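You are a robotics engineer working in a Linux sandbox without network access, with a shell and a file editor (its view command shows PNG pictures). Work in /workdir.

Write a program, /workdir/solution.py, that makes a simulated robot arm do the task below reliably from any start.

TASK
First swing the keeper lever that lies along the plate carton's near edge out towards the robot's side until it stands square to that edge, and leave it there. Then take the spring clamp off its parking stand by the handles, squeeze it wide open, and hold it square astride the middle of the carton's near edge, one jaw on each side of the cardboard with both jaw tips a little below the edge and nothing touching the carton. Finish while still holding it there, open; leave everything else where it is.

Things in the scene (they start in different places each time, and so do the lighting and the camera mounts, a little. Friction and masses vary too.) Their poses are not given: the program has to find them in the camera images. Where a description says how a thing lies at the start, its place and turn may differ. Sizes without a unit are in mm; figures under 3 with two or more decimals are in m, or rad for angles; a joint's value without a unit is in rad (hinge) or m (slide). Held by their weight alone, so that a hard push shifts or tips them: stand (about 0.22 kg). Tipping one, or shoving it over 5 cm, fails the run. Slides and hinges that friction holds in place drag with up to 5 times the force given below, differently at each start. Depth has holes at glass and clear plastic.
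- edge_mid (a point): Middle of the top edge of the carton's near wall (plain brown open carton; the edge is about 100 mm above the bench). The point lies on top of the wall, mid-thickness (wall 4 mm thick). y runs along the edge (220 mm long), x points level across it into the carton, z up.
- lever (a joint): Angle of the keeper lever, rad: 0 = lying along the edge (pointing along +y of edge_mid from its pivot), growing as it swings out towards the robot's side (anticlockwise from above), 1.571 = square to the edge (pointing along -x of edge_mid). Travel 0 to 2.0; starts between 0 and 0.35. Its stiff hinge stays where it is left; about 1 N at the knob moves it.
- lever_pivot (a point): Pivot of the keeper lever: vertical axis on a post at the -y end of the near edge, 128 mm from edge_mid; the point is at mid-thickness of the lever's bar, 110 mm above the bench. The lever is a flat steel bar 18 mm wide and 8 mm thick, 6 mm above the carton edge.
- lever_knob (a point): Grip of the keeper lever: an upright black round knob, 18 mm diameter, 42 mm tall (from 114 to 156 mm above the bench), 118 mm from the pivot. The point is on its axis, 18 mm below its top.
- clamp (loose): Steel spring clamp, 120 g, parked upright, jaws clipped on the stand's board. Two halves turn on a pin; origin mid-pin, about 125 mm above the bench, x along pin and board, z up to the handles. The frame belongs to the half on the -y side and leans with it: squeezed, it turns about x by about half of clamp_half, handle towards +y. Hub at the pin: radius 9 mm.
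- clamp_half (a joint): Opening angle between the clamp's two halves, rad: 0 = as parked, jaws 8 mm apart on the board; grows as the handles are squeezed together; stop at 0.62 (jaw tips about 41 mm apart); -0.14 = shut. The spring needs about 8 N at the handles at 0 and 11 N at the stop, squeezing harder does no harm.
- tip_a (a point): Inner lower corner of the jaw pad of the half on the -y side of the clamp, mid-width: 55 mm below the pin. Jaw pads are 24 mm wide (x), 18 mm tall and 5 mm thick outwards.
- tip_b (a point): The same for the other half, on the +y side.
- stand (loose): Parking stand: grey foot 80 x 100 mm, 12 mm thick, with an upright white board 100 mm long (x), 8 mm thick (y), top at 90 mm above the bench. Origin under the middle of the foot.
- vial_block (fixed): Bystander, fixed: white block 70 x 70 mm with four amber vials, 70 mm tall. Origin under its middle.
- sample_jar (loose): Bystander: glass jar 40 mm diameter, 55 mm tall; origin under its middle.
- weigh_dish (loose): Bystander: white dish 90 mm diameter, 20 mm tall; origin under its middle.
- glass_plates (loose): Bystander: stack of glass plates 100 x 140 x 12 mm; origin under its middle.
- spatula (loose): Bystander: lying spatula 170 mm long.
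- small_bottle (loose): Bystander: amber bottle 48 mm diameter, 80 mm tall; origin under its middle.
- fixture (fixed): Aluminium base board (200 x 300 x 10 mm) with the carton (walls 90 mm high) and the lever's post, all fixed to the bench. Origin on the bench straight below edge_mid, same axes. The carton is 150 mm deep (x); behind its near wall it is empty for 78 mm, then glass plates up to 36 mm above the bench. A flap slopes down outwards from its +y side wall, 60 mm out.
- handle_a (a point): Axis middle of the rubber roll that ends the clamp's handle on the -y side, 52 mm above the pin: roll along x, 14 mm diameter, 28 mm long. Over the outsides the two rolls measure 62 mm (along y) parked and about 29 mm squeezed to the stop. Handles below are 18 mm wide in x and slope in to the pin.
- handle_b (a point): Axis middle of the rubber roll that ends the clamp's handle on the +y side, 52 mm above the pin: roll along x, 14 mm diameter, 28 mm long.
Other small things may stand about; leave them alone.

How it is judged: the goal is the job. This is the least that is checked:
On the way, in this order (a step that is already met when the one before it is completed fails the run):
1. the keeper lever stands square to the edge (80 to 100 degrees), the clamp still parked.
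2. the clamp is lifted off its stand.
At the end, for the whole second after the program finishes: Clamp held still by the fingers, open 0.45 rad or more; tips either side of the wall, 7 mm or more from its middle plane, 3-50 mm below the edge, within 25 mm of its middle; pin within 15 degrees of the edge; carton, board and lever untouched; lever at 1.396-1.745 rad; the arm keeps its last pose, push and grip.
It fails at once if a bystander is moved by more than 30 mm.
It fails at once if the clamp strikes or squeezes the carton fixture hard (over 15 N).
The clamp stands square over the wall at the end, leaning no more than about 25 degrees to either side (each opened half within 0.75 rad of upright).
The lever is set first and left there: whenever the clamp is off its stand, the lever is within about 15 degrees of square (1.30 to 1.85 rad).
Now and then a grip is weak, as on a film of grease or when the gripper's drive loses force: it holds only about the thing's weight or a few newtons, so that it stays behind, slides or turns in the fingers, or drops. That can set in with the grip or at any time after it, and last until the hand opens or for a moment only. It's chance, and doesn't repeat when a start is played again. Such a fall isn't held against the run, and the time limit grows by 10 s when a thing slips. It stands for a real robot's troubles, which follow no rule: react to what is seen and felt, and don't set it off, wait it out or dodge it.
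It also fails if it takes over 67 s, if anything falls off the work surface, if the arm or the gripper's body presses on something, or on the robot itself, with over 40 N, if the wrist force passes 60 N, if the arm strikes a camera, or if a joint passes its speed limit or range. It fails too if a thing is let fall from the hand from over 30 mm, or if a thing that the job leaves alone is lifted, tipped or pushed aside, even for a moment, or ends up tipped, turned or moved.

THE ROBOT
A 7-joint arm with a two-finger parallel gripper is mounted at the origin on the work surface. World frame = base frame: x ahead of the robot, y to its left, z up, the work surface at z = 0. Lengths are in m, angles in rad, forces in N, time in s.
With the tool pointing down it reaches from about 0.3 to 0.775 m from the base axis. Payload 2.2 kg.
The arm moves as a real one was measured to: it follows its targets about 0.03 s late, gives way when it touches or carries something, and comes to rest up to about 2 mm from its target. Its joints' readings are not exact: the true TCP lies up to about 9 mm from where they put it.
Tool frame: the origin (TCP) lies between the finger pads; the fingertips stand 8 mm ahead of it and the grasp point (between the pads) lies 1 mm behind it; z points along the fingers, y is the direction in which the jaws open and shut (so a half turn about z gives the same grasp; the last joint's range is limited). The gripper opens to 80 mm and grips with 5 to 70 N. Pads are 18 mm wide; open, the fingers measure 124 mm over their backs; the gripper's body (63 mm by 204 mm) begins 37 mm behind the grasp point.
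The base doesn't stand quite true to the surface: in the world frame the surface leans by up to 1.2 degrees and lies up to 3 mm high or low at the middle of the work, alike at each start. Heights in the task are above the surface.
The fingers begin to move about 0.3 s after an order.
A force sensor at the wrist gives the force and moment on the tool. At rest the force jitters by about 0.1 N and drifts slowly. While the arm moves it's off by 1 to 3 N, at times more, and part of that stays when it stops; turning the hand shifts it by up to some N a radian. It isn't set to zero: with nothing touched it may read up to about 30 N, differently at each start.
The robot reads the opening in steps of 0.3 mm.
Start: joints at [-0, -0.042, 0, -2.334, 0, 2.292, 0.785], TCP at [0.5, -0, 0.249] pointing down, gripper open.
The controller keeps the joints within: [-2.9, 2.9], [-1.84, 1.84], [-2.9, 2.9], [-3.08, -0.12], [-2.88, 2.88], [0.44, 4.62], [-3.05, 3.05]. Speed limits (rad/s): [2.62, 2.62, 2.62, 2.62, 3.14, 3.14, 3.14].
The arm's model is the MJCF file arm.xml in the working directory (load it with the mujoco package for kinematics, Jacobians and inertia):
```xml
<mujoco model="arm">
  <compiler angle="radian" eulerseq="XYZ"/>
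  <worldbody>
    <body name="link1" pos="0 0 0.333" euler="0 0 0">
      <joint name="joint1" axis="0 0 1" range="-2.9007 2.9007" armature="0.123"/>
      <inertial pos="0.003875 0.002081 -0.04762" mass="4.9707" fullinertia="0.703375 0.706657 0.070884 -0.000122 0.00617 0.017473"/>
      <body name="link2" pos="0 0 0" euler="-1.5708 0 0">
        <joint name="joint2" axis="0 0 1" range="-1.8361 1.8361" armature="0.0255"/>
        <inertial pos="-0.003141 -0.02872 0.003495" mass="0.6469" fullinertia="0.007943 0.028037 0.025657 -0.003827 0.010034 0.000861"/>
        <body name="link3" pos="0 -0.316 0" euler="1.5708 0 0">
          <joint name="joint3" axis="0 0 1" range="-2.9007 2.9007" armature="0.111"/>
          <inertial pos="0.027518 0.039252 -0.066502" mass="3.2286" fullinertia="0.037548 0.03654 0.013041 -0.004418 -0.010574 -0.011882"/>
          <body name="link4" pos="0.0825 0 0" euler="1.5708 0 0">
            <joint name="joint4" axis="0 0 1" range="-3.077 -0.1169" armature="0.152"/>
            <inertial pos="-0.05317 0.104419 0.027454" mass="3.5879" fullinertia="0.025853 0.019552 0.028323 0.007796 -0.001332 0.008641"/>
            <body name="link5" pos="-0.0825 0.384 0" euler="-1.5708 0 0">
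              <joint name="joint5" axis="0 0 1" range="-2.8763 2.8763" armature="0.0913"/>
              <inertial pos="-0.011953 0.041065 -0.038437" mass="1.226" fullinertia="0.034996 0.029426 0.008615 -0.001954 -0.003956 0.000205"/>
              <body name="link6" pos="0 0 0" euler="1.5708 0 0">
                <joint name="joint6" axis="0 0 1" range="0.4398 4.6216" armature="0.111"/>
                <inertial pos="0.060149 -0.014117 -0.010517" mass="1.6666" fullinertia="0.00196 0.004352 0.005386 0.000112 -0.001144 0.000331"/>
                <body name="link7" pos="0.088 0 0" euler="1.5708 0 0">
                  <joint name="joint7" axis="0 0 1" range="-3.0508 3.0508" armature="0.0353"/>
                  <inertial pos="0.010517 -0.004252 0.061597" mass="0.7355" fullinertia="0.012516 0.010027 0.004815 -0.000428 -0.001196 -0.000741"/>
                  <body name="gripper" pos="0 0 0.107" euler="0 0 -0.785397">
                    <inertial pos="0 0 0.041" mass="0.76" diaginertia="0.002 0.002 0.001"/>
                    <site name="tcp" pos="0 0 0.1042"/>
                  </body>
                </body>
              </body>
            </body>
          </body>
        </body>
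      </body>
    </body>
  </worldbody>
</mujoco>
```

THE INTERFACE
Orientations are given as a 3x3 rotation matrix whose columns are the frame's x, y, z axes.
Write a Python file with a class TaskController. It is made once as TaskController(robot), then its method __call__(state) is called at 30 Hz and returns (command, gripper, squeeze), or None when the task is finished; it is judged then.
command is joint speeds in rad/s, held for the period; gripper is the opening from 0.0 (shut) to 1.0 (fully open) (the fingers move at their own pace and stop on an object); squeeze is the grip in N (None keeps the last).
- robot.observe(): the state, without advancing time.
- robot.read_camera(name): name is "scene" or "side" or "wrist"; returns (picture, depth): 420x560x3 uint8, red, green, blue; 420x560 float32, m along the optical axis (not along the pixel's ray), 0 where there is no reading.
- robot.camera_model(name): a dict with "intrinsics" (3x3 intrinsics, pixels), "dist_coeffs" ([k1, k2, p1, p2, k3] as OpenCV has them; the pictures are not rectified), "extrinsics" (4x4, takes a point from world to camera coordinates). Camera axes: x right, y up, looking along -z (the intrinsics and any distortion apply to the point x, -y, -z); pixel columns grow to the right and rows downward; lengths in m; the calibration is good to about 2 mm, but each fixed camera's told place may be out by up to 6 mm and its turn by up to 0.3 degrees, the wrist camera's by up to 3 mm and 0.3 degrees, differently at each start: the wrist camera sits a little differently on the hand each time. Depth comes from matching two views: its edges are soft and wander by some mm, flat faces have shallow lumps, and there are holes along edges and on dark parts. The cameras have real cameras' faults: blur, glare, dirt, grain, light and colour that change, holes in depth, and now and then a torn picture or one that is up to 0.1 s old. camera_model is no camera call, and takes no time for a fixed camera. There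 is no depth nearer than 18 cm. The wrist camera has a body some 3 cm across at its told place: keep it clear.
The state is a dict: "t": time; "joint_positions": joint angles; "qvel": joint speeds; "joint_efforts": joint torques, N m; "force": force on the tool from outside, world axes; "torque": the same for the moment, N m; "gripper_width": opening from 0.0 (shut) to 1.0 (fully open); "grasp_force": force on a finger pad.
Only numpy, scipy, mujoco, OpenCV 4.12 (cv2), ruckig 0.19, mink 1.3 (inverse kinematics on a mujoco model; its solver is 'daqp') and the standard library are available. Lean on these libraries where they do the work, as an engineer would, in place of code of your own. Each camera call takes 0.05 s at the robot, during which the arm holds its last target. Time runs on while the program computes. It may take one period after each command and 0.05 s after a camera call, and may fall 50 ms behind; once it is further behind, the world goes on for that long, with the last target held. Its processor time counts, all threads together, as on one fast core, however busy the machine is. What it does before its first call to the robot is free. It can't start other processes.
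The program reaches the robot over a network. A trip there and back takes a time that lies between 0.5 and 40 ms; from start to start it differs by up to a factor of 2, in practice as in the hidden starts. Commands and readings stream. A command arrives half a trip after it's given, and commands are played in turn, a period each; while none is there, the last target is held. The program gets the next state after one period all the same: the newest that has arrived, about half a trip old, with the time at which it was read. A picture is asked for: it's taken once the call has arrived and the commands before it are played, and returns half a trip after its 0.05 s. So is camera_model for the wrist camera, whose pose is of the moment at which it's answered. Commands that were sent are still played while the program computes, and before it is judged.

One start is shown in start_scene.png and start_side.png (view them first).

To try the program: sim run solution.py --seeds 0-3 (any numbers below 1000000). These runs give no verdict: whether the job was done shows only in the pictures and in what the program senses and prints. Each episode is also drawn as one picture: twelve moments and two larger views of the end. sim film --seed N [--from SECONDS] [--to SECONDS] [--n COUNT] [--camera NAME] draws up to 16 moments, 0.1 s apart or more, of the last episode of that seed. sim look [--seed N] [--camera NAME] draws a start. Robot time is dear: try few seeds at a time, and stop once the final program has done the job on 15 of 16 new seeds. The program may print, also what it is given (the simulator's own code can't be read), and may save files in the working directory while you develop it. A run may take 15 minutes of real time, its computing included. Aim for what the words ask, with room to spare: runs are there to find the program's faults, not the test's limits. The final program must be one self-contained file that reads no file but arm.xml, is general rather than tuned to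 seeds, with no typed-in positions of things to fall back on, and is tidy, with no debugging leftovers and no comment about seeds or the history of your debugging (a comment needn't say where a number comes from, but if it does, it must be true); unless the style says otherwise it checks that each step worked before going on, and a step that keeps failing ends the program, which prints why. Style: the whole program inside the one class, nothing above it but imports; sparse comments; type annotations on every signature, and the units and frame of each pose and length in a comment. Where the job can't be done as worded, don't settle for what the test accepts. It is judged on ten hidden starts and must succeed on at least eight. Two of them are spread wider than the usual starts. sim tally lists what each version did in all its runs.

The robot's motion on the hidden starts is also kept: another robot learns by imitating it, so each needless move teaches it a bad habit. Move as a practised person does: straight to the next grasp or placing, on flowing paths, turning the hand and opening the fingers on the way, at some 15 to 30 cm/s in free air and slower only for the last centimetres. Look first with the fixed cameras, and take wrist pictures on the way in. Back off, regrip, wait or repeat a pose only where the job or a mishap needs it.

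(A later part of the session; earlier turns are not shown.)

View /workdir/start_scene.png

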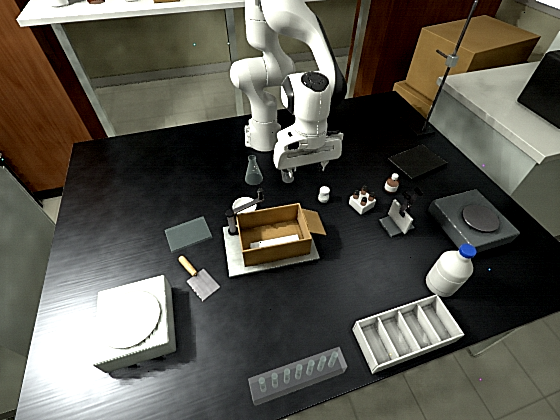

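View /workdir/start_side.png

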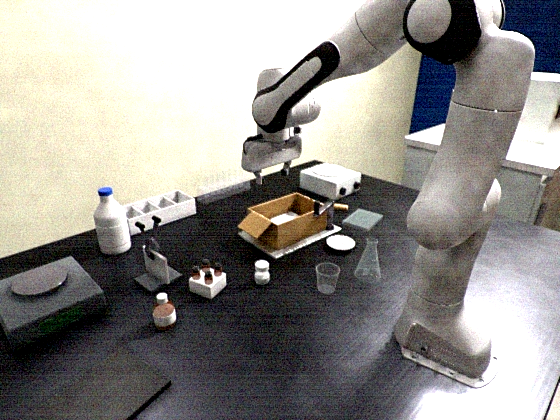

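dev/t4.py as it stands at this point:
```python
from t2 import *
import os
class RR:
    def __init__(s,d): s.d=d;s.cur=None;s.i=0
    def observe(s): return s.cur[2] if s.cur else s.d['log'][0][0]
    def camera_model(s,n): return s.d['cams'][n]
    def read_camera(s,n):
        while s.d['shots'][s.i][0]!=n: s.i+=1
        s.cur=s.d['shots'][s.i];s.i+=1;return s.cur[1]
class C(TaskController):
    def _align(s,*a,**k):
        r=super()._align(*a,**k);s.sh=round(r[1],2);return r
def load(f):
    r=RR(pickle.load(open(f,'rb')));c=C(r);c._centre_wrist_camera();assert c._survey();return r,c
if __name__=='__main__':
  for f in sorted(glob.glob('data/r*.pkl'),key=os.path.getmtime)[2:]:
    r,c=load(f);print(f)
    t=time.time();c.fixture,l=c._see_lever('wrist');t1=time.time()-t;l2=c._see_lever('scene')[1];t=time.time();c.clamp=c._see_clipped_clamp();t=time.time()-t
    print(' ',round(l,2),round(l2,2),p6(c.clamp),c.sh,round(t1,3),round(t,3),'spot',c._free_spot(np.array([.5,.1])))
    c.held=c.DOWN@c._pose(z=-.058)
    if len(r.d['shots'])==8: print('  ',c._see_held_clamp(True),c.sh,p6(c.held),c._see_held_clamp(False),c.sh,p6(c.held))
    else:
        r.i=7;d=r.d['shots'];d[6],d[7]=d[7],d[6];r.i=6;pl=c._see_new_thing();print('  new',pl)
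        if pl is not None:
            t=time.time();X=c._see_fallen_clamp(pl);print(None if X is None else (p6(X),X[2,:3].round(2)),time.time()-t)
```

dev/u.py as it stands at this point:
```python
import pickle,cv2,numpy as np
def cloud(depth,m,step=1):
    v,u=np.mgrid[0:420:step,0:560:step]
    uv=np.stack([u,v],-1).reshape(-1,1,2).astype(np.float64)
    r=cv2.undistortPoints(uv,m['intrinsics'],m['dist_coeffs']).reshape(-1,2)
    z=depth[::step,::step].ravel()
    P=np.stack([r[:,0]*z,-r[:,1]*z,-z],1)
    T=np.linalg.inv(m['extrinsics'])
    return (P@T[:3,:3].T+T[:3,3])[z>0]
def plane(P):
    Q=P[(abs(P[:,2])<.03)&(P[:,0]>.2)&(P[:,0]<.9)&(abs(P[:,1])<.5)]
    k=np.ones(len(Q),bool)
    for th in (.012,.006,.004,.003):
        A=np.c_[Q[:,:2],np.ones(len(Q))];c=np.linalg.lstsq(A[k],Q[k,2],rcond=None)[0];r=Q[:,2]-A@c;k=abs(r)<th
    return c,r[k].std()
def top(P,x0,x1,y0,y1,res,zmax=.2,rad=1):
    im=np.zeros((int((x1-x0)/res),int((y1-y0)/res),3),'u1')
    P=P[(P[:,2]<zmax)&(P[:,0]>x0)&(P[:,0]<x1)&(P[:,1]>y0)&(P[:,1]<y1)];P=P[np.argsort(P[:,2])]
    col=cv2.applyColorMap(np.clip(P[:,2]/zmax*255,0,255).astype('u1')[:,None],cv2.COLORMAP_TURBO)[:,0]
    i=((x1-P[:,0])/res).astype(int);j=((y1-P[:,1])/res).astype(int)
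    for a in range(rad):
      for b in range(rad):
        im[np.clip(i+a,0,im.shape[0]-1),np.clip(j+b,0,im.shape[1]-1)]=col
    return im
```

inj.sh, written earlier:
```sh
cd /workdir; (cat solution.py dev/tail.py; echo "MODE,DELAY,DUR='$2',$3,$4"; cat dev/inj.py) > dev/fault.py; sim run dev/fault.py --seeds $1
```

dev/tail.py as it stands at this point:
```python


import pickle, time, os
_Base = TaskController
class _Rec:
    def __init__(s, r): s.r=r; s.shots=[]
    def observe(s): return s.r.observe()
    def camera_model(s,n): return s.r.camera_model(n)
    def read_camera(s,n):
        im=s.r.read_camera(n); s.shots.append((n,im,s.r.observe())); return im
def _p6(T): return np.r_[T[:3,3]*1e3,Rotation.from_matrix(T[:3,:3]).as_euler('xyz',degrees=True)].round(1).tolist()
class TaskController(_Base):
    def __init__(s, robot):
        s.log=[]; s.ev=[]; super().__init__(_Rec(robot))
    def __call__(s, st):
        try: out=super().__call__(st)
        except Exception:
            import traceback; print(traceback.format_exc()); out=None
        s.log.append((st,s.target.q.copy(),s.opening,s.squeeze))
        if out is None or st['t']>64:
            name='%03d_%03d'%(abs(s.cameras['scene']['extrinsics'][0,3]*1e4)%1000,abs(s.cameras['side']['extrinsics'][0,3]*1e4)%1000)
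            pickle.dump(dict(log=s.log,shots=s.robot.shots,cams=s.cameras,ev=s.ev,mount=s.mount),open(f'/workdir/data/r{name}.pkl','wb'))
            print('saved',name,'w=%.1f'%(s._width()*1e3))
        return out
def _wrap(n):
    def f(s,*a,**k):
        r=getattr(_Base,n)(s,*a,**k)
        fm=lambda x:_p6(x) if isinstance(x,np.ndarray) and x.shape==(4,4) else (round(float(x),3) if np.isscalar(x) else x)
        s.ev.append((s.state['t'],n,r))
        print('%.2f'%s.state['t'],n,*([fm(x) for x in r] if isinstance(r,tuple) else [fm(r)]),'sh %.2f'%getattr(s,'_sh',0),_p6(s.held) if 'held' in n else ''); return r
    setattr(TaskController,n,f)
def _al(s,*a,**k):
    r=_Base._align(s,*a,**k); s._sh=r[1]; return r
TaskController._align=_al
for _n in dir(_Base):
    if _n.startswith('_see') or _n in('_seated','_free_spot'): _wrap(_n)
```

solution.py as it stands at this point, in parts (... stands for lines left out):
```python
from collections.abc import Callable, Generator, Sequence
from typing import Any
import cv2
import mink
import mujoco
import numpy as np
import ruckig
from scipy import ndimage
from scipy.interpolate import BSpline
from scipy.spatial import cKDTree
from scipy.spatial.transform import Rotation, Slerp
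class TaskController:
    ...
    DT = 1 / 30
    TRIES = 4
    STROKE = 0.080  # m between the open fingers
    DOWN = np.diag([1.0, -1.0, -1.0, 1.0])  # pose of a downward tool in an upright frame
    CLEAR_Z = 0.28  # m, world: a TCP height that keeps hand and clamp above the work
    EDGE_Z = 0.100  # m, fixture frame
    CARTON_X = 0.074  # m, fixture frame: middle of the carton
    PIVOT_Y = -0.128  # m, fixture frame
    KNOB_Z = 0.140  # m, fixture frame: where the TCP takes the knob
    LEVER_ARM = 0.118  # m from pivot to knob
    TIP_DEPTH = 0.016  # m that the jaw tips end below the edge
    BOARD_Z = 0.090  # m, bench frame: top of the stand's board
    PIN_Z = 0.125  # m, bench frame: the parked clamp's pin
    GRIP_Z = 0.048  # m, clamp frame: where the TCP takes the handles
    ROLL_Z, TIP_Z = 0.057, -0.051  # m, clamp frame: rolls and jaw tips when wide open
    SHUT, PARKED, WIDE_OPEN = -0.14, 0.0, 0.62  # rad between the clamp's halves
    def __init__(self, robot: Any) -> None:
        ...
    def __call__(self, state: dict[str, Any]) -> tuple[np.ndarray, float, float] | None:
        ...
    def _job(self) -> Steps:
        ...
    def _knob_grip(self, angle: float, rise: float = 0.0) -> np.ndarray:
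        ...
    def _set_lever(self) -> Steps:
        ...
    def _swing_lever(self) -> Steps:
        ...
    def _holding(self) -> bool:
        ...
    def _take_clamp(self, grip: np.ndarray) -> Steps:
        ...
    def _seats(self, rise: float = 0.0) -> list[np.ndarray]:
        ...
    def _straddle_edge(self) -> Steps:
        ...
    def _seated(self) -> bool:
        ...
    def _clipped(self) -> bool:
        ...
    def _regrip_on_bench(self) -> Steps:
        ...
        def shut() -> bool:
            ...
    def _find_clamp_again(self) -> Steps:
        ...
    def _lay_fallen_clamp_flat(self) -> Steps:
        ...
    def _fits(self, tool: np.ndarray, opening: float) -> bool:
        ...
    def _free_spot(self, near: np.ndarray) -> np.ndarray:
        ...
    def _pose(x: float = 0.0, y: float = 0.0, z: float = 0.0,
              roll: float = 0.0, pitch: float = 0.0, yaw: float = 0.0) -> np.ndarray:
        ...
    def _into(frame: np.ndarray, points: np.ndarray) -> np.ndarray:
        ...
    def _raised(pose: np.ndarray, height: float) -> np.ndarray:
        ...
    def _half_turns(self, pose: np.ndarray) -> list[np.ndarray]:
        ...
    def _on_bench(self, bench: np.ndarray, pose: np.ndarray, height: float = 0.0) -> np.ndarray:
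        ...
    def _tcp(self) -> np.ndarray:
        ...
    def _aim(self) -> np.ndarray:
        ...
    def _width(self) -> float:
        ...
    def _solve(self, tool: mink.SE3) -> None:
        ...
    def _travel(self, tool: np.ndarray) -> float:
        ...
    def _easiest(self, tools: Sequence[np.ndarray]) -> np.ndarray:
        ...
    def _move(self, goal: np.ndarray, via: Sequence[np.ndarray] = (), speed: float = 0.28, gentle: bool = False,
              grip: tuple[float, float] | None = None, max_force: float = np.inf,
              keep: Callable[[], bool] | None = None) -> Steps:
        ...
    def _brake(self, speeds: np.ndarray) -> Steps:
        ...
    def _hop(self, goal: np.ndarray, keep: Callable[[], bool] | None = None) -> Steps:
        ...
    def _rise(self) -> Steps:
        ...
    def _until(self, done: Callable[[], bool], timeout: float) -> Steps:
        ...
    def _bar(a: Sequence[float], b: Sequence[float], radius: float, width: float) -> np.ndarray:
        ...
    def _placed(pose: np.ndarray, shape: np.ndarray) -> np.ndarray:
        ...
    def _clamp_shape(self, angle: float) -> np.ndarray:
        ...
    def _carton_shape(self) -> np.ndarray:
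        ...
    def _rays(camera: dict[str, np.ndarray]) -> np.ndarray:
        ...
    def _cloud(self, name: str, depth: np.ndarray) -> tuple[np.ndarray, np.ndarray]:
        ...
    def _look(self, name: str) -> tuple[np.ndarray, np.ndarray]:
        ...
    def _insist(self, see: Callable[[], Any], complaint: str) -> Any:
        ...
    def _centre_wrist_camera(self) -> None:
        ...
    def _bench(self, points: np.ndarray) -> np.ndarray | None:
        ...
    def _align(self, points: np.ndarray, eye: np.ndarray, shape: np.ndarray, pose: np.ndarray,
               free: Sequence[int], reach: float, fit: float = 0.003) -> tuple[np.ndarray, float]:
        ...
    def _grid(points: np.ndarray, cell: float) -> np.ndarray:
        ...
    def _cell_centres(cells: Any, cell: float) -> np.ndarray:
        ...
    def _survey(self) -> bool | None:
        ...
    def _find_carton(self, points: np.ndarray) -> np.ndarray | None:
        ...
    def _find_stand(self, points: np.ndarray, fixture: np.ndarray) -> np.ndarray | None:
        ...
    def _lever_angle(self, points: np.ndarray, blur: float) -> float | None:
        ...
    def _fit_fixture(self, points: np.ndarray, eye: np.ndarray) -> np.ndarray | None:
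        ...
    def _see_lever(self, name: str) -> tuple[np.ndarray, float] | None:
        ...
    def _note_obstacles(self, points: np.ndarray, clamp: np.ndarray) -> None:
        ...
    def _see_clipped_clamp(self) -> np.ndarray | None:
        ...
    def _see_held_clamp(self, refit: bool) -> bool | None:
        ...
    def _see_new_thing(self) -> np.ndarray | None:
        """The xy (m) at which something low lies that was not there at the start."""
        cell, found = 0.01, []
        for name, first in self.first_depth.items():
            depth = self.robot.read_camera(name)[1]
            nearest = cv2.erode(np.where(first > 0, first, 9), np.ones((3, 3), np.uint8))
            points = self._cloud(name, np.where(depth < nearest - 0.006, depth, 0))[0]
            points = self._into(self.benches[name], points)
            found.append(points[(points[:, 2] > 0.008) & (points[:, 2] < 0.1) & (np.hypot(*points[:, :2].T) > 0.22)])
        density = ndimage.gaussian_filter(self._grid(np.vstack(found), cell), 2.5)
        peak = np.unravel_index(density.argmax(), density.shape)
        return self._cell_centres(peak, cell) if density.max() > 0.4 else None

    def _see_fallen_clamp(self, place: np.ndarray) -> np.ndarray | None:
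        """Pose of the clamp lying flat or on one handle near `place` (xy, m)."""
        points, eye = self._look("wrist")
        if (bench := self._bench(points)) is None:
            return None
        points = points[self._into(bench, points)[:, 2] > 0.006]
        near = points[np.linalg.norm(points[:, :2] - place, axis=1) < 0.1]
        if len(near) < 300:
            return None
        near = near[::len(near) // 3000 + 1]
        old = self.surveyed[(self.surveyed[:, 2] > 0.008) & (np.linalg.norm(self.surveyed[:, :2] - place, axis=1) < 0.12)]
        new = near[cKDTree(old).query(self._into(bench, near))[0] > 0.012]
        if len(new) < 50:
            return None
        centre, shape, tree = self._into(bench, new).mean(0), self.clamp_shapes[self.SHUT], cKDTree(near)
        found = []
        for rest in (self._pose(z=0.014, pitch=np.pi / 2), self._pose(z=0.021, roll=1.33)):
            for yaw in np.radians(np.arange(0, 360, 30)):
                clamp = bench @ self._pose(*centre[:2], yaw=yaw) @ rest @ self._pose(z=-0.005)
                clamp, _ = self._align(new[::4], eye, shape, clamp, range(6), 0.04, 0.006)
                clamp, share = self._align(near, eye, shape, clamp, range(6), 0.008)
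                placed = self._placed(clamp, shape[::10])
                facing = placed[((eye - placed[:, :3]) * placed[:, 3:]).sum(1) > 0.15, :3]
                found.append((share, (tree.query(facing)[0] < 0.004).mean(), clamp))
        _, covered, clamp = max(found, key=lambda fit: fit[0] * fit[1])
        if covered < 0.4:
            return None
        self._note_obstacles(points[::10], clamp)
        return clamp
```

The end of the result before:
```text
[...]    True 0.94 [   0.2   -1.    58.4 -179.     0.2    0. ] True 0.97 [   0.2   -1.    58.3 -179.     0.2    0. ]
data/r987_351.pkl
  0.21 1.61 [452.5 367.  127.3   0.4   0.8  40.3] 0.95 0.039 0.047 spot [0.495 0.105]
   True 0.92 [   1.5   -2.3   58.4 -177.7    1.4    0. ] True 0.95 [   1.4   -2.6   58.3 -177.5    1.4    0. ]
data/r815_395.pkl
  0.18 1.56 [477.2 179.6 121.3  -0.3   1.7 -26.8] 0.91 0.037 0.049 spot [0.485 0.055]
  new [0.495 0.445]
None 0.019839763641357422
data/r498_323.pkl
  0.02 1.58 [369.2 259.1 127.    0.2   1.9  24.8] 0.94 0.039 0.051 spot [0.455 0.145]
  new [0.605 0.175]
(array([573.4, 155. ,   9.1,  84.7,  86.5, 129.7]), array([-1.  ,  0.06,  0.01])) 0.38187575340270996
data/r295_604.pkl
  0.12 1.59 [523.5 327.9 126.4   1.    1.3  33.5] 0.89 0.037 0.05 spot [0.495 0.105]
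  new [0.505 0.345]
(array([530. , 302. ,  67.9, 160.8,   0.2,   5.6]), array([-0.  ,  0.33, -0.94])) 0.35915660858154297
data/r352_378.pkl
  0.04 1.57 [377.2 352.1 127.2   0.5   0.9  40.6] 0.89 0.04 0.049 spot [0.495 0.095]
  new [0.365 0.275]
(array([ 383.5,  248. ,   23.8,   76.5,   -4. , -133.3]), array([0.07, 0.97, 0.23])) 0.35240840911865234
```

```bash
cd /workdir; cat > dev/t5.py <<'E'
from t4 import *
from u import top
ims=[];im2=[]
for n in('815_395','498_323','295_604','352_378'):
    r,c=load(f'data/r{n}.pkl');row=[]
    for name in('scene','side'):
        first=c.first_depth[name];depth=[s for s in r.d['shots'] if s[0]==name][-1][1][1]
        nearest = cv2.erode(np.where(first > 0, first, 9), np.ones((3, 3), np.uint8))
        P=c._into(c.benches[name],c._cloud(name, np.where(depth < nearest - 0.006, depth, 0))[0]);P=P[(P[:,2]>.008)&(P[:,2]<.1)]
        P2=c._into(c.benches[name],c._cloud(name, np.where((depth < nearest - 0.006)&(first>0), depth, 0))[0]);P2=P2[(P2[:,2]>.008)&(P2[:,2]<.1)]
        P2=P2[cKDTree(c.surveyed[c.surveyed[:,2]>.008]).query(P2)[0]>.006]
        row+=[top(P,.2,.9,-.4,.6,.002,.1,2),top(P2,.2,.9,-.4,.6,.002,.1,2)]
    ims.append(np.hstack(row))
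cv2.imwrite('pics/a.png',np.vstack(ims))
E
python dev/t5.py
```

View /workdir/pics/a.png

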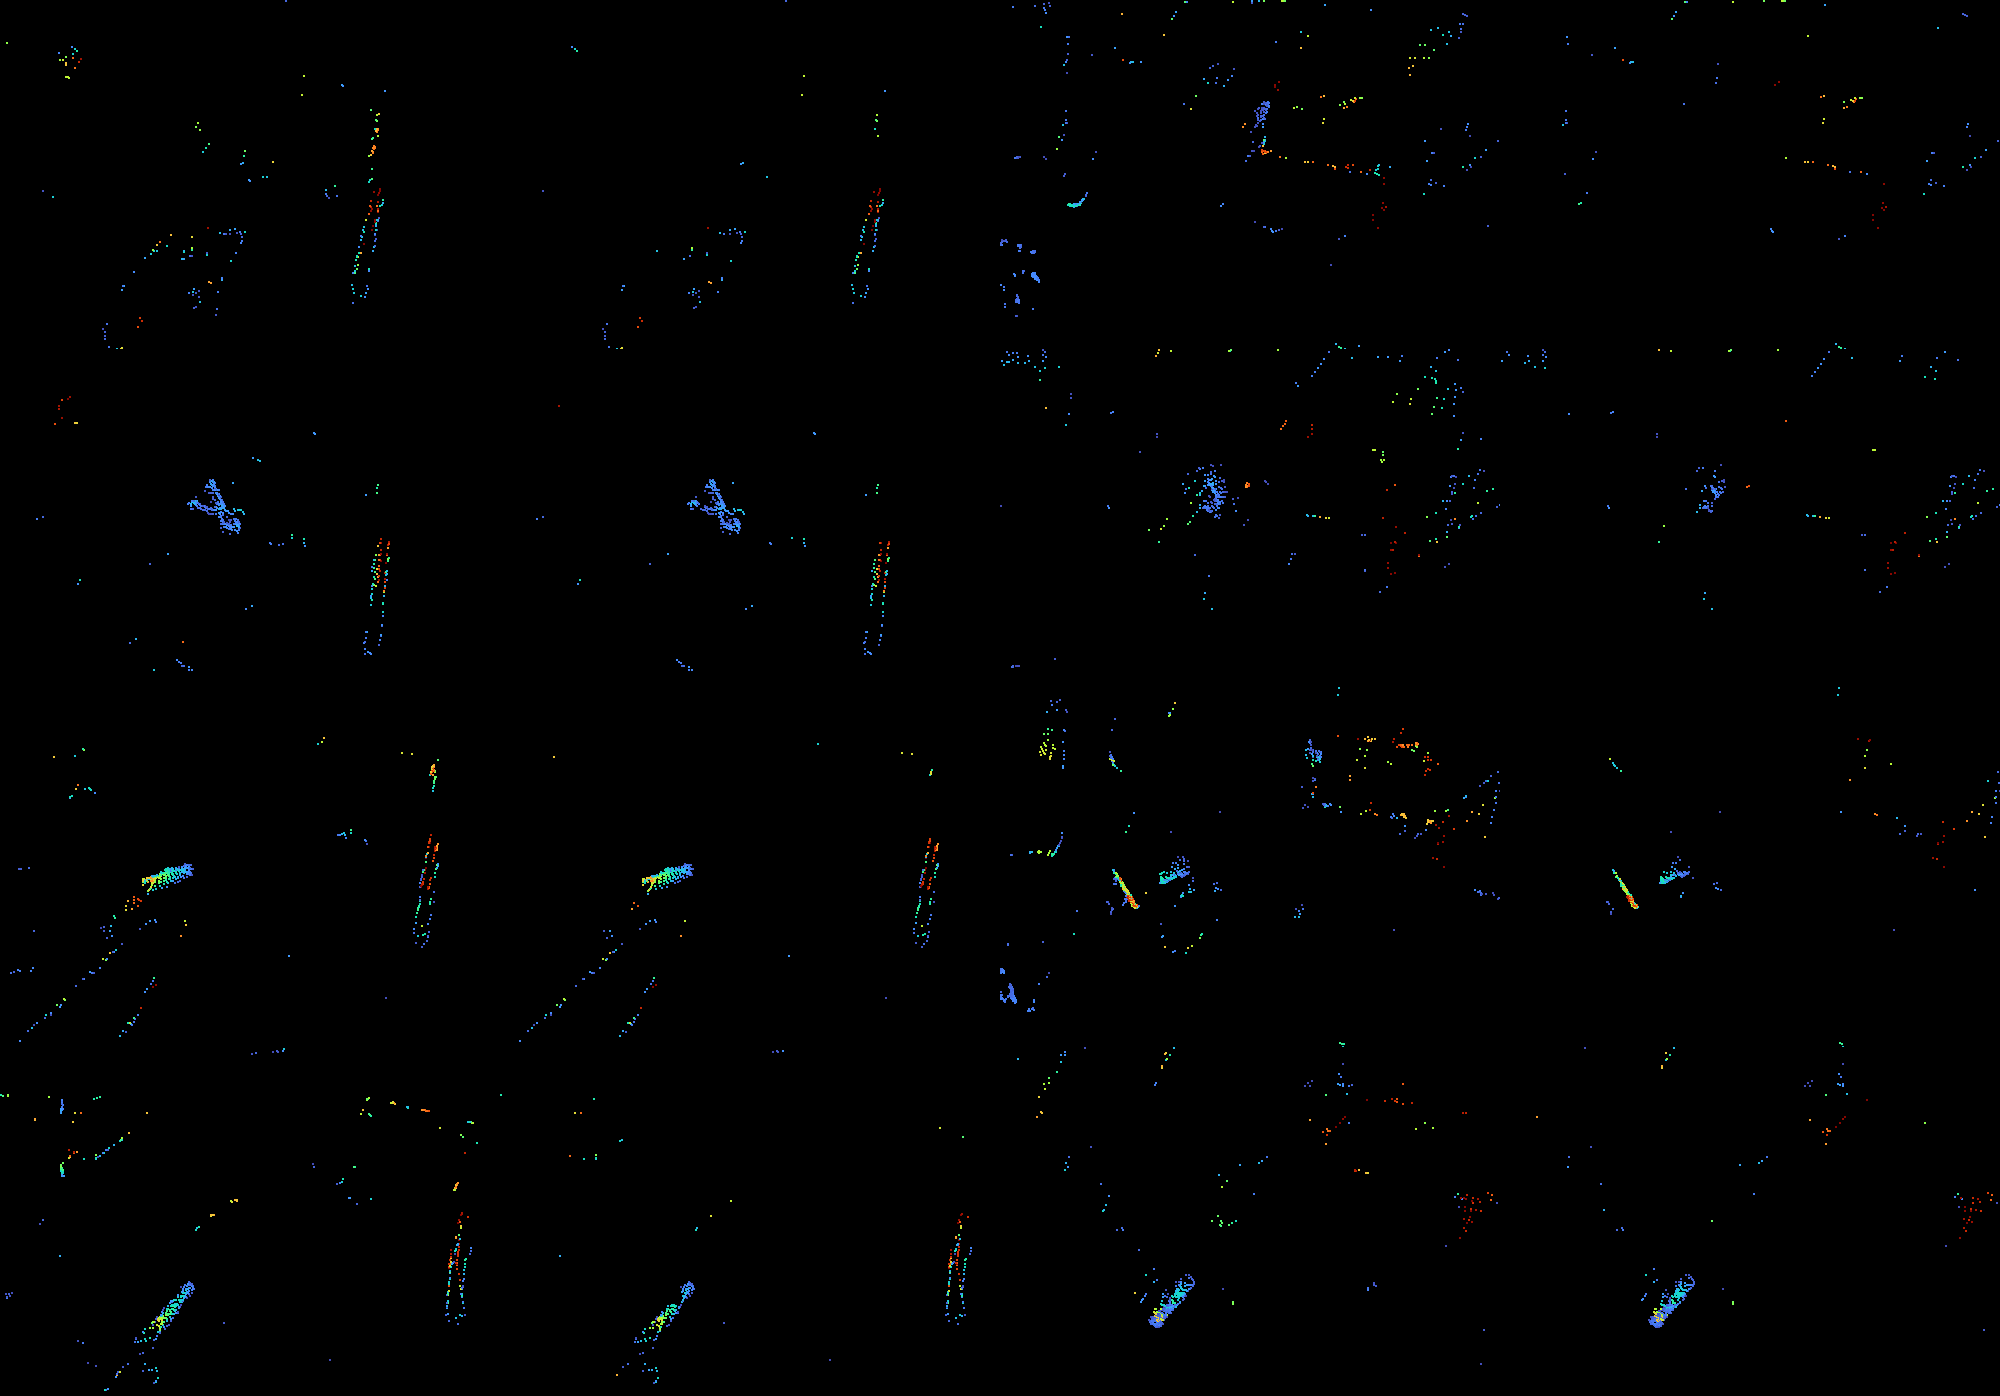

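```bash
cd /workdir; python - <<'E'
s=open('solution.py').read()
s=s.replace("np.where(depth < nearest - 0.006, depth, 0))[0]","np.where((first > 0) & (depth < nearest - 0.006), depth, 0))[0]")
s=s.replace("density = ndimage.gaussian_filter(self._grid(np.vstack(found), cell), 2.5)","density = ndimage.gaussian_filter(np.minimum(self._grid(np.vstack(found), cell), 6), 2.5)")
a=s.index("        points = points[self._into(bench, points)[:, 2] > 0.006]\n");b=s.index("        _, covered, clamp = max(")
s=s[:a]+'''        local = self._into(bench, points)
        things = local[:, 2] > 0.006
        near = points[things & (local[:, 2] < self.BOARD_Z - 0.005) & (np.linalg.norm(local[:, :2] - place, axis=1) < 0.09)]
        if len(near) < 300:
            return None
        old = cKDTree(self.surveyed[self.surveyed[:, 2] > 0.008])
        new = near[::5][old.query(self._into(bench, near[::5]))[0] > 0.008]
        shape, tree, found = self.clamp_shapes[self.SHUT], cKDTree(near), [(0.0, 0.0, bench)]
        for rest in (self._pose(z=0.014, pitch=np.pi / 2), self._pose(z=0.021, roll=1.33)):
            for yaw in np.radians(np.arange(0, 360, 30)):
                clamp = bench @ self._pose(*place, yaw=yaw)
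                clamp, _ = self._align(new, eye, self._placed(rest, shape), clamp, (0, 1, 5), 0.04, 0.008)
                clamp, share = self._align(near, eye, shape, clamp @ rest, range(6), 0.014)
                placed = self._placed(clamp, shape[::10])
                facing = placed[((eye - placed[:, :3]) * placed[:, 3:]).sum(1) > 0.15, :3]
                found.append((share, (tree.query(facing)[0] < 0.004).mean(), clamp))
'''+s[b:]
s=s.replace("self._note_obstacles(points[::10], clamp)","self._note_obstacles(points[things][::10], clamp)")
open('solution.py','w').write(s)
E
OMP_NUM_THREADS=1 python dev/t4.py | tail -15
sed -i "s/if _n.startswith('_see') or/if _n.startswith('_see') or/" dev/tail.py
sh dev/inj.sh 10 weak 0.8 99; sh dev/inj.sh 11 open 1.0 0.6;  sh dev/inj.sh 13 open 1.0 0.6; sh dev/inj.sh 14 open 0.3 0.5
```

```text
  0.18 1.56 [477.2 179.6 121.3  -0.3   1.7 -26.8] 0.91 0.04 0.052 spot [0.485 0.055]
  new [ 0.475 -0.155]
None 0.22859501838684082
data/r498_323.pkl
  0.02 1.58 [369.2 259.1 127.    0.2   1.9  24.8] 0.94 0.04 0.053 spot [0.455 0.145]
  new [0.595 0.175]
(array([574. , 156.4,   9.2,  80.2,  85.4, 125.5]), array([-1.  ,  0.08,  0.01])) 0.6334023475646973
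data/r295_604.pkl
  0.12 1.59 [523.5 327.9 126.4   1.    1.3  33.5] 0.89 0.038 0.053 spot [0.495 0.105]
  new [0.545 0.265]
(array([ 538.4,  263.3,   26.8,   70. ,   -1.3, -170. ]), array([0.02, 0.94, 0.34])) 0.6466362476348877
data/r352_378.pkl
  0.04 1.57 [377.2 352.1 127.2   0.5   0.9  40.6] 0.89 0.039 0.053 spot [0.495 0.095]
  new [0.375 0.265]
(array([ 383. ,  247.8,   24.2,   77. ,   -0.6, -131.5]), array([0.01, 0.97, 0.23])) 0.7115185260772705
seed 10: ran (19.03 s, 0.14 s of it while the program computed)
  peaks (forces smoothed over 0.04 s; joint_speed as a share of its limit): {'wrist_N': 12.75, 'joint_speed': 0.59}
  printed:
    1.95 _see_lever [575.8, -39.8, -8.6, 0.5, 1.3, -10.1] 0.181 sh 0.90 
    7.18 _see_lever [585.9, -34.6, 1.7, 1.0, 0.6, -10.3] 1.582 sh 0.74 
    7.33 _see_clipped_clamp [477.0, 180.2, 121.4, 0.0, 2.3, -27.8] sh 0.91 
    The clamp sprang shut in the hand at 10.3 s.
    10.27 _free_spot [0.485 0.055] sh 0.91 
    16.68 _see_held_clamp 1.0 sh 0.94 [0.3, 1.1, 53.2, 178.9, 0.3, -0.0]
    17.73 _see_held_clamp 1.0 sh 0.96 [0.3, 1.1, 53.2, 178.9, 0.3, -0.0]
    17.73 _seated 1.0 sh 0.96 
    saved 815_395 w=26.2
seed 10 drawn, picture: /workdir/pics/film_30_10.png
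1 run
seed 11: ran (26.22 s, 0.42 s of it while the program computed)
  peaks (forces smoothed over 0.04 s; joint_speed as a share of its limit): {'wrist_N': 8.39, 'joint_speed': 0.87}
  printed:
    2.02 _see_lever [625.1, -200.7, -9.2, 0.6, 1.8, -13.8] 0.039 sh 0.97 
    8.48 _see_lever [629.7, -204.8, -3.6, 0.7, 0.9, -13.6] 1.582 sh 0.67 
    8.62 _see_clipped_clamp [377.0, 352.9, 127.2, 0.8, 0.6, 39.3] sh 0.87 
    The clamp sprang shut in the hand at 11.7 s.
    11.65 _free_spot [0.455 0.175] sh 0.87 
    No hold on the clamp at 13.3 s; taking it again.
    15.68 _see_clipped_clamp None sh 0.87 
    15.68 _see_new_thing [0.385 0.075] sh 0.87 
    16.92 _see_fallen_clamp [395.6, 103.0, 11.0, -23.1, 87.9, -154.3] sh 0.34 
    23.88 _see_held_clamp 1.0 sh 0.64 [49.0, 1.3, 45.5, 180.0, -50.6, -180.0]
    24.85 _see_held_clamp 1.0 sh 0.64 [56.5, -0.3, 45.2, 180.0, -55.6, -180.0]
    24.85 _seated 1.0 sh 0.64 
    saved 352_378 w=25.8
seed 11 drawn, picture: /workdir/pics/film_31_11.png
1 run
seed 13: ran (17.72 s, 0.43 s of it while the program computed)
  peaks (forces smoothed over 0.04 s; joint_speed as a share of its limit): {'wrist_N': 11.26, 'joint_speed': 0.59}
  printed:
    1.94 _see_lever [568.1, -51.0, -5.9, 0.4, 1.6, -7.0] 0.023 sh 0.95 
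    7.61 _see_lever [574.4, -47.4, -0.9, 0.9, 0.6, -7.1] 1.609 sh 0.76 
    7.73 _see_clipped_clamp [369.1, 259.5, 126.9, 0.4, 1.5, 24.4] sh 0.95 
    The clamp sprang shut in the hand at 10.8 s.
    10.83 _free_spot [0.455 0.145] sh 0.95 
    No hold on the clamp at 12.5 s; taking it again.
    14.69 _see_clipped_clamp None sh 0.95 
    14.69 _see_new_thing [0.355 0.145] sh 0.95 
    16.14 _see_fallen_clamp [357.1, 145.3, 13.1, -20.1, 87.4, 149.4] sh 0.28 
    Gave up at 16.1 s: the clamp lies where the hand cannot take it without touching something else.
    saved 498_323 w=80.1
seed 13 drawn, picture: /workdir/pics/film_32_13.png
1 run
seed 14: ran (35.13 s, 1.16 s of it while the program computed)
  peaks (forces smoothed over 0.04 s; joint_speed as a share of its limit): {'wrist_N': 6.25, 'joint_speed': 0.82}
  printed:
    1.68 _see_lever [514.1, -174.5, -7.2, 1.1, 1.1, 10.2] 0.219 sh 0.94 
    7.85 _see_lever [520.5, -170.3, -0.1, 1.3, 0.3, 10.3] 1.597 sh 0.74 
    7.99 _see_clipped_clamp [624.0, 253.7, 123.2, 0.5, 1.6, 0.5] sh 0.90 
    The clamp sprang shut in the hand at 10.3 s.
    10.32 _free_spot [0.515 0.205] sh 0.90 
    No hold on the clamp at 11.9 s; taking it again.
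    13.72 _see_clipped_clamp None sh 0.90 
    13.72 _see_new_thing [0.625 0.175] sh 0.90 
    14.97 _see_fallen_clamp [613.3, 172.2, 25.7, 82.9, -0.5, -7.3] sh 0.41 
    20.46 _see_fallen_clamp [594.3, 172.6, 24.6, 81.8, -1.4, -34.4] sh 0.34 
    26.02 _see_fallen_clamp [613.3, 146.4, 9.3, -10.9, 89.0, -127.6] sh 0.19 
    32.67 _see_held_clamp 1.0 sh 0.70 [58.4, -3.5, 31.5, -180.0, -65.0, -180.0]
    33.68 _see_held_clamp 1.0 sh 0.63 [58.2, -5.0, 36.2, -180.0, -60.6, -180.0]
    33.68 _seated 1.0 sh 0.63 
    saved 690_301 w=25.8
seed 14 drawn, picture: /workdir/pics/film_33_14.png
1 run
```

```bash
cd /workdir; python - <<'E'
import cv2,numpy as np
cv2.imwrite('pics/a.png',np.vstack([np.hstack([cv2.imread(f'pics/film_{n}.png')[675:] for n in r]) for r in(('30_10','31_11'),('32_13','33_14'))]))
E
sim film --seed 14 --from 10 --to 34 --n 16 --camera side; sim tally | tail -5
```

View /workdir/pics/a.png

```text
picture: /workdir/pics/part_0_14.png
version 6, dev/fault.py: 3 runs, on seeds 11-13; peak wrist force 11 N, highest fall 123 mm, largest shift of a thing to be left alone 0 mm
version 7, dev/fault.py: 1 runs, on seeds 10; peak wrist force 13 N, highest fall 0 mm, largest shift of a thing to be left alone 0 mm
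version 8, dev/fault.py: 2 runs, on seeds 11,13; peak wrist force 11 N, highest fall 124 mm, largest shift of a thing to be left alone 49 mm
version 9, dev/fault.py: 1 runs, on seeds 14; peak wrist force 6 N, highest fall 58 mm, largest shift of a thing to be left alone 0 mm
The program as it stands hasn't run.
```

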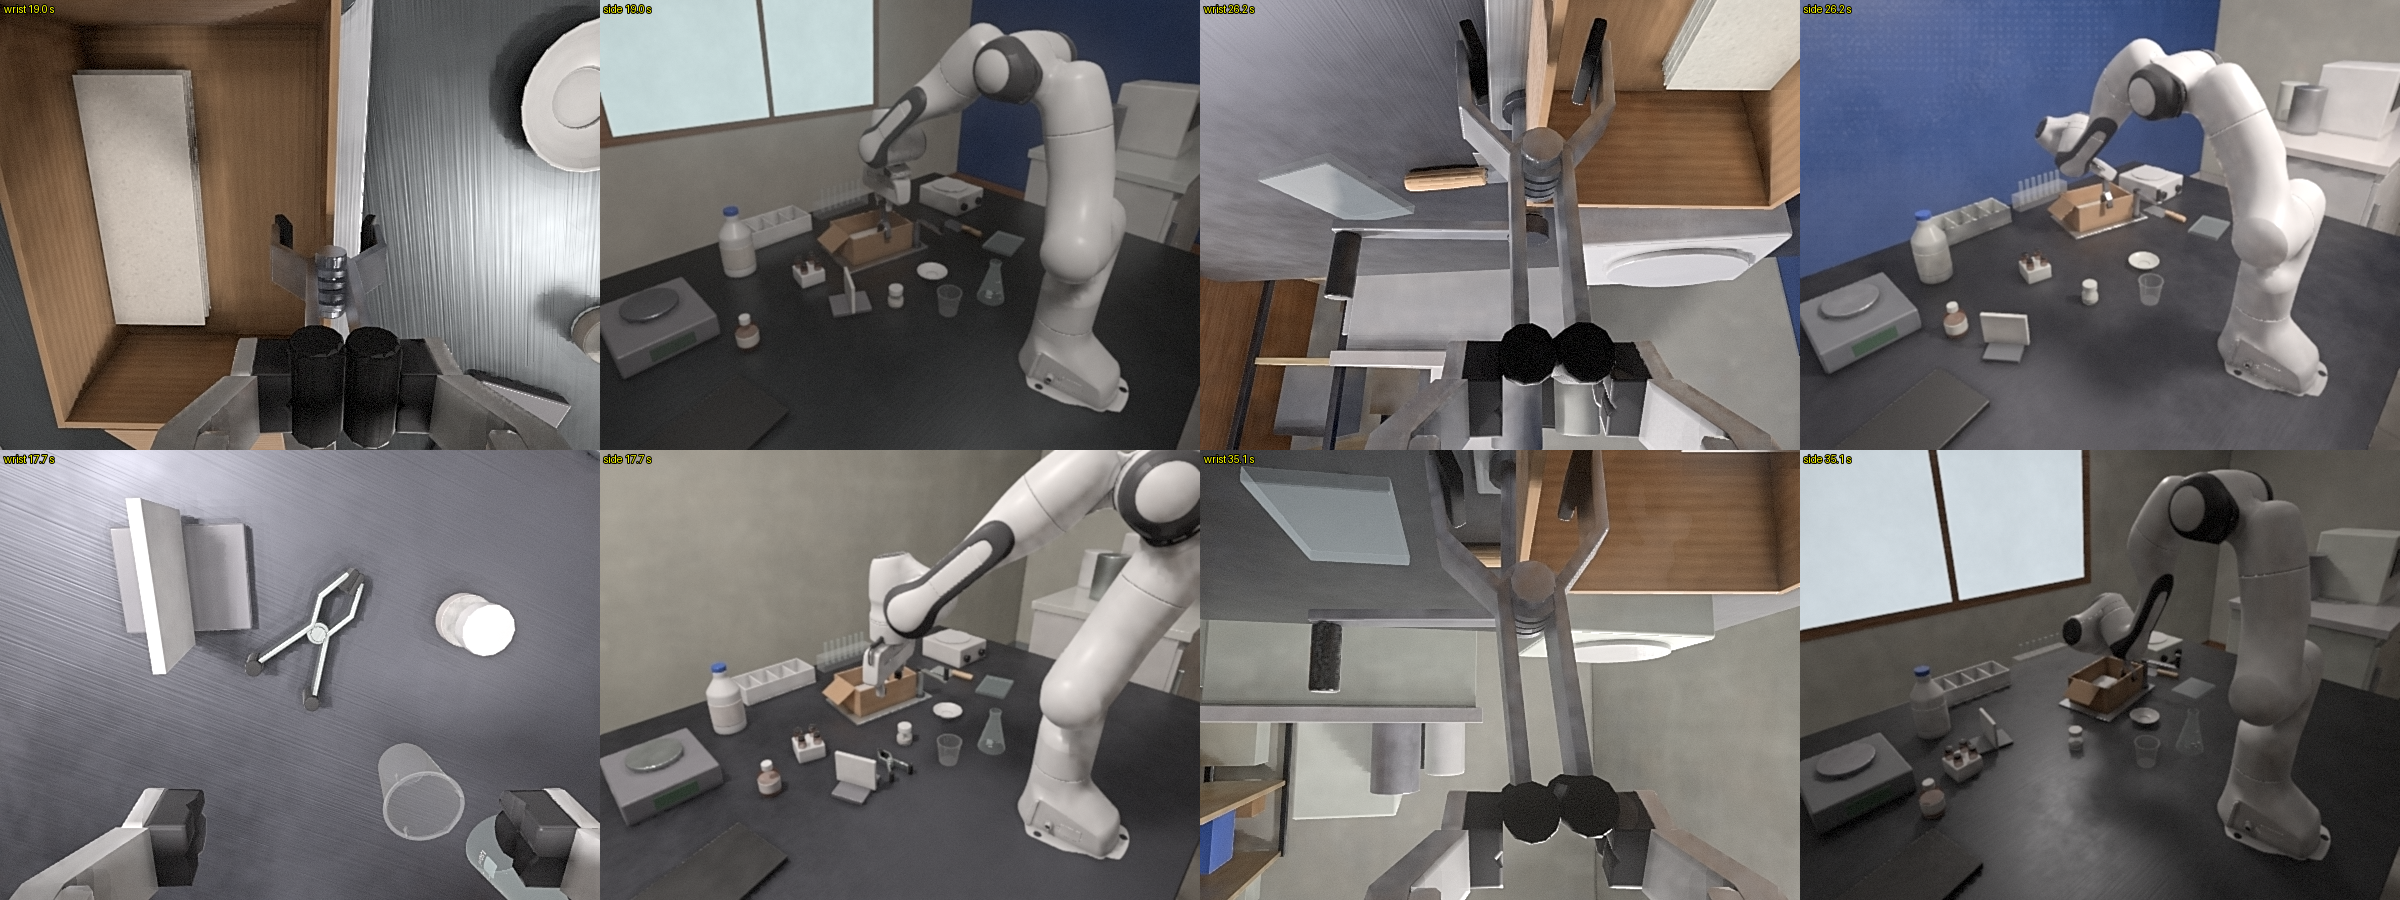

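```bash
cd /workdir; sim film --seed 11 --from 11.5 --to 22 --n 12 --camera side; cat > dev/t6.py <<'E'
from t4 import *
ims=[]
for f in sorted(glob.glob('data/r*.pkl'))[:12]:
    r,c=load(f);g=c._grid(c.surveyed,.01);u=ndimage.binary_opening(g<1,np.ones((2,2)));o=c._grid(c.surveyed[c.surveyed[:,2]>.01],.01)>1
    im=np.zeros(g.shape+(3,),'u1');im[o]=(120,120,120);im[u]=(0,0,255);ims.append(cv2.resize(im[90:10:-1,140:40:-1],None,fx=4,fy=4,interpolation=0))
cv2.imwrite('pics/a.png',np.vstack([np.hstack(ims[i:i+4]) for i in(0,4,8)]))
E
python dev/t6.py; ls -t pics | head -3
```

View /workdir/pics/a.png

```text
picture: /workdir/pics/part_1_11.png
a.png
part_1_11.png
part_0_14.png
```

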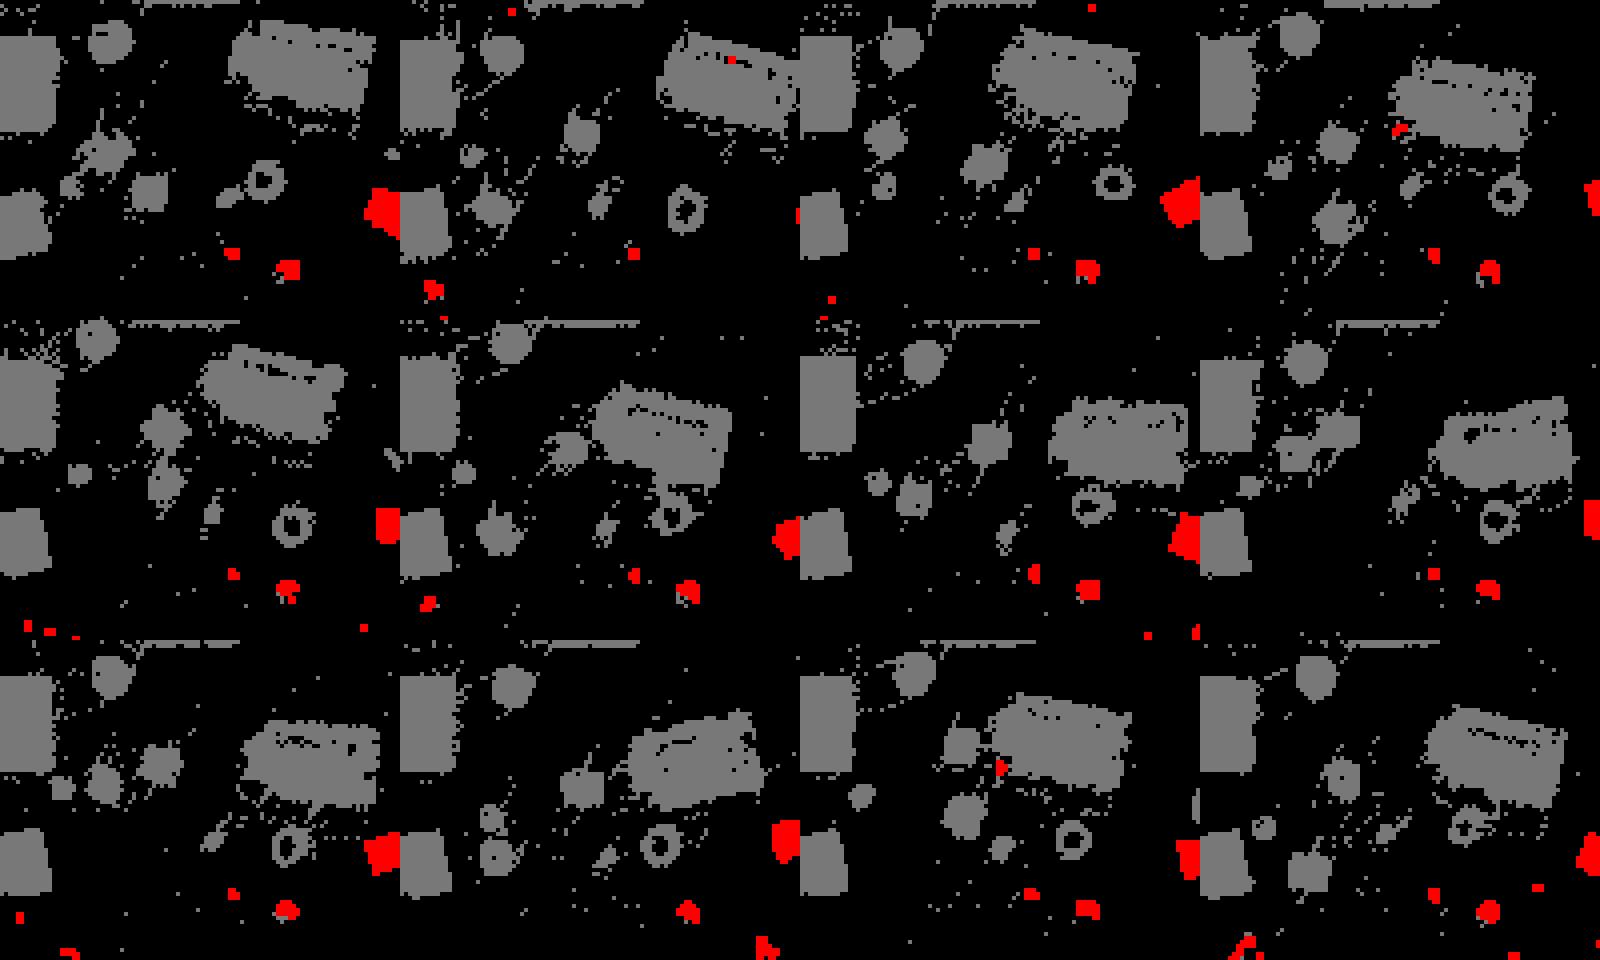

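View /workdir/pics/part_1_11.png

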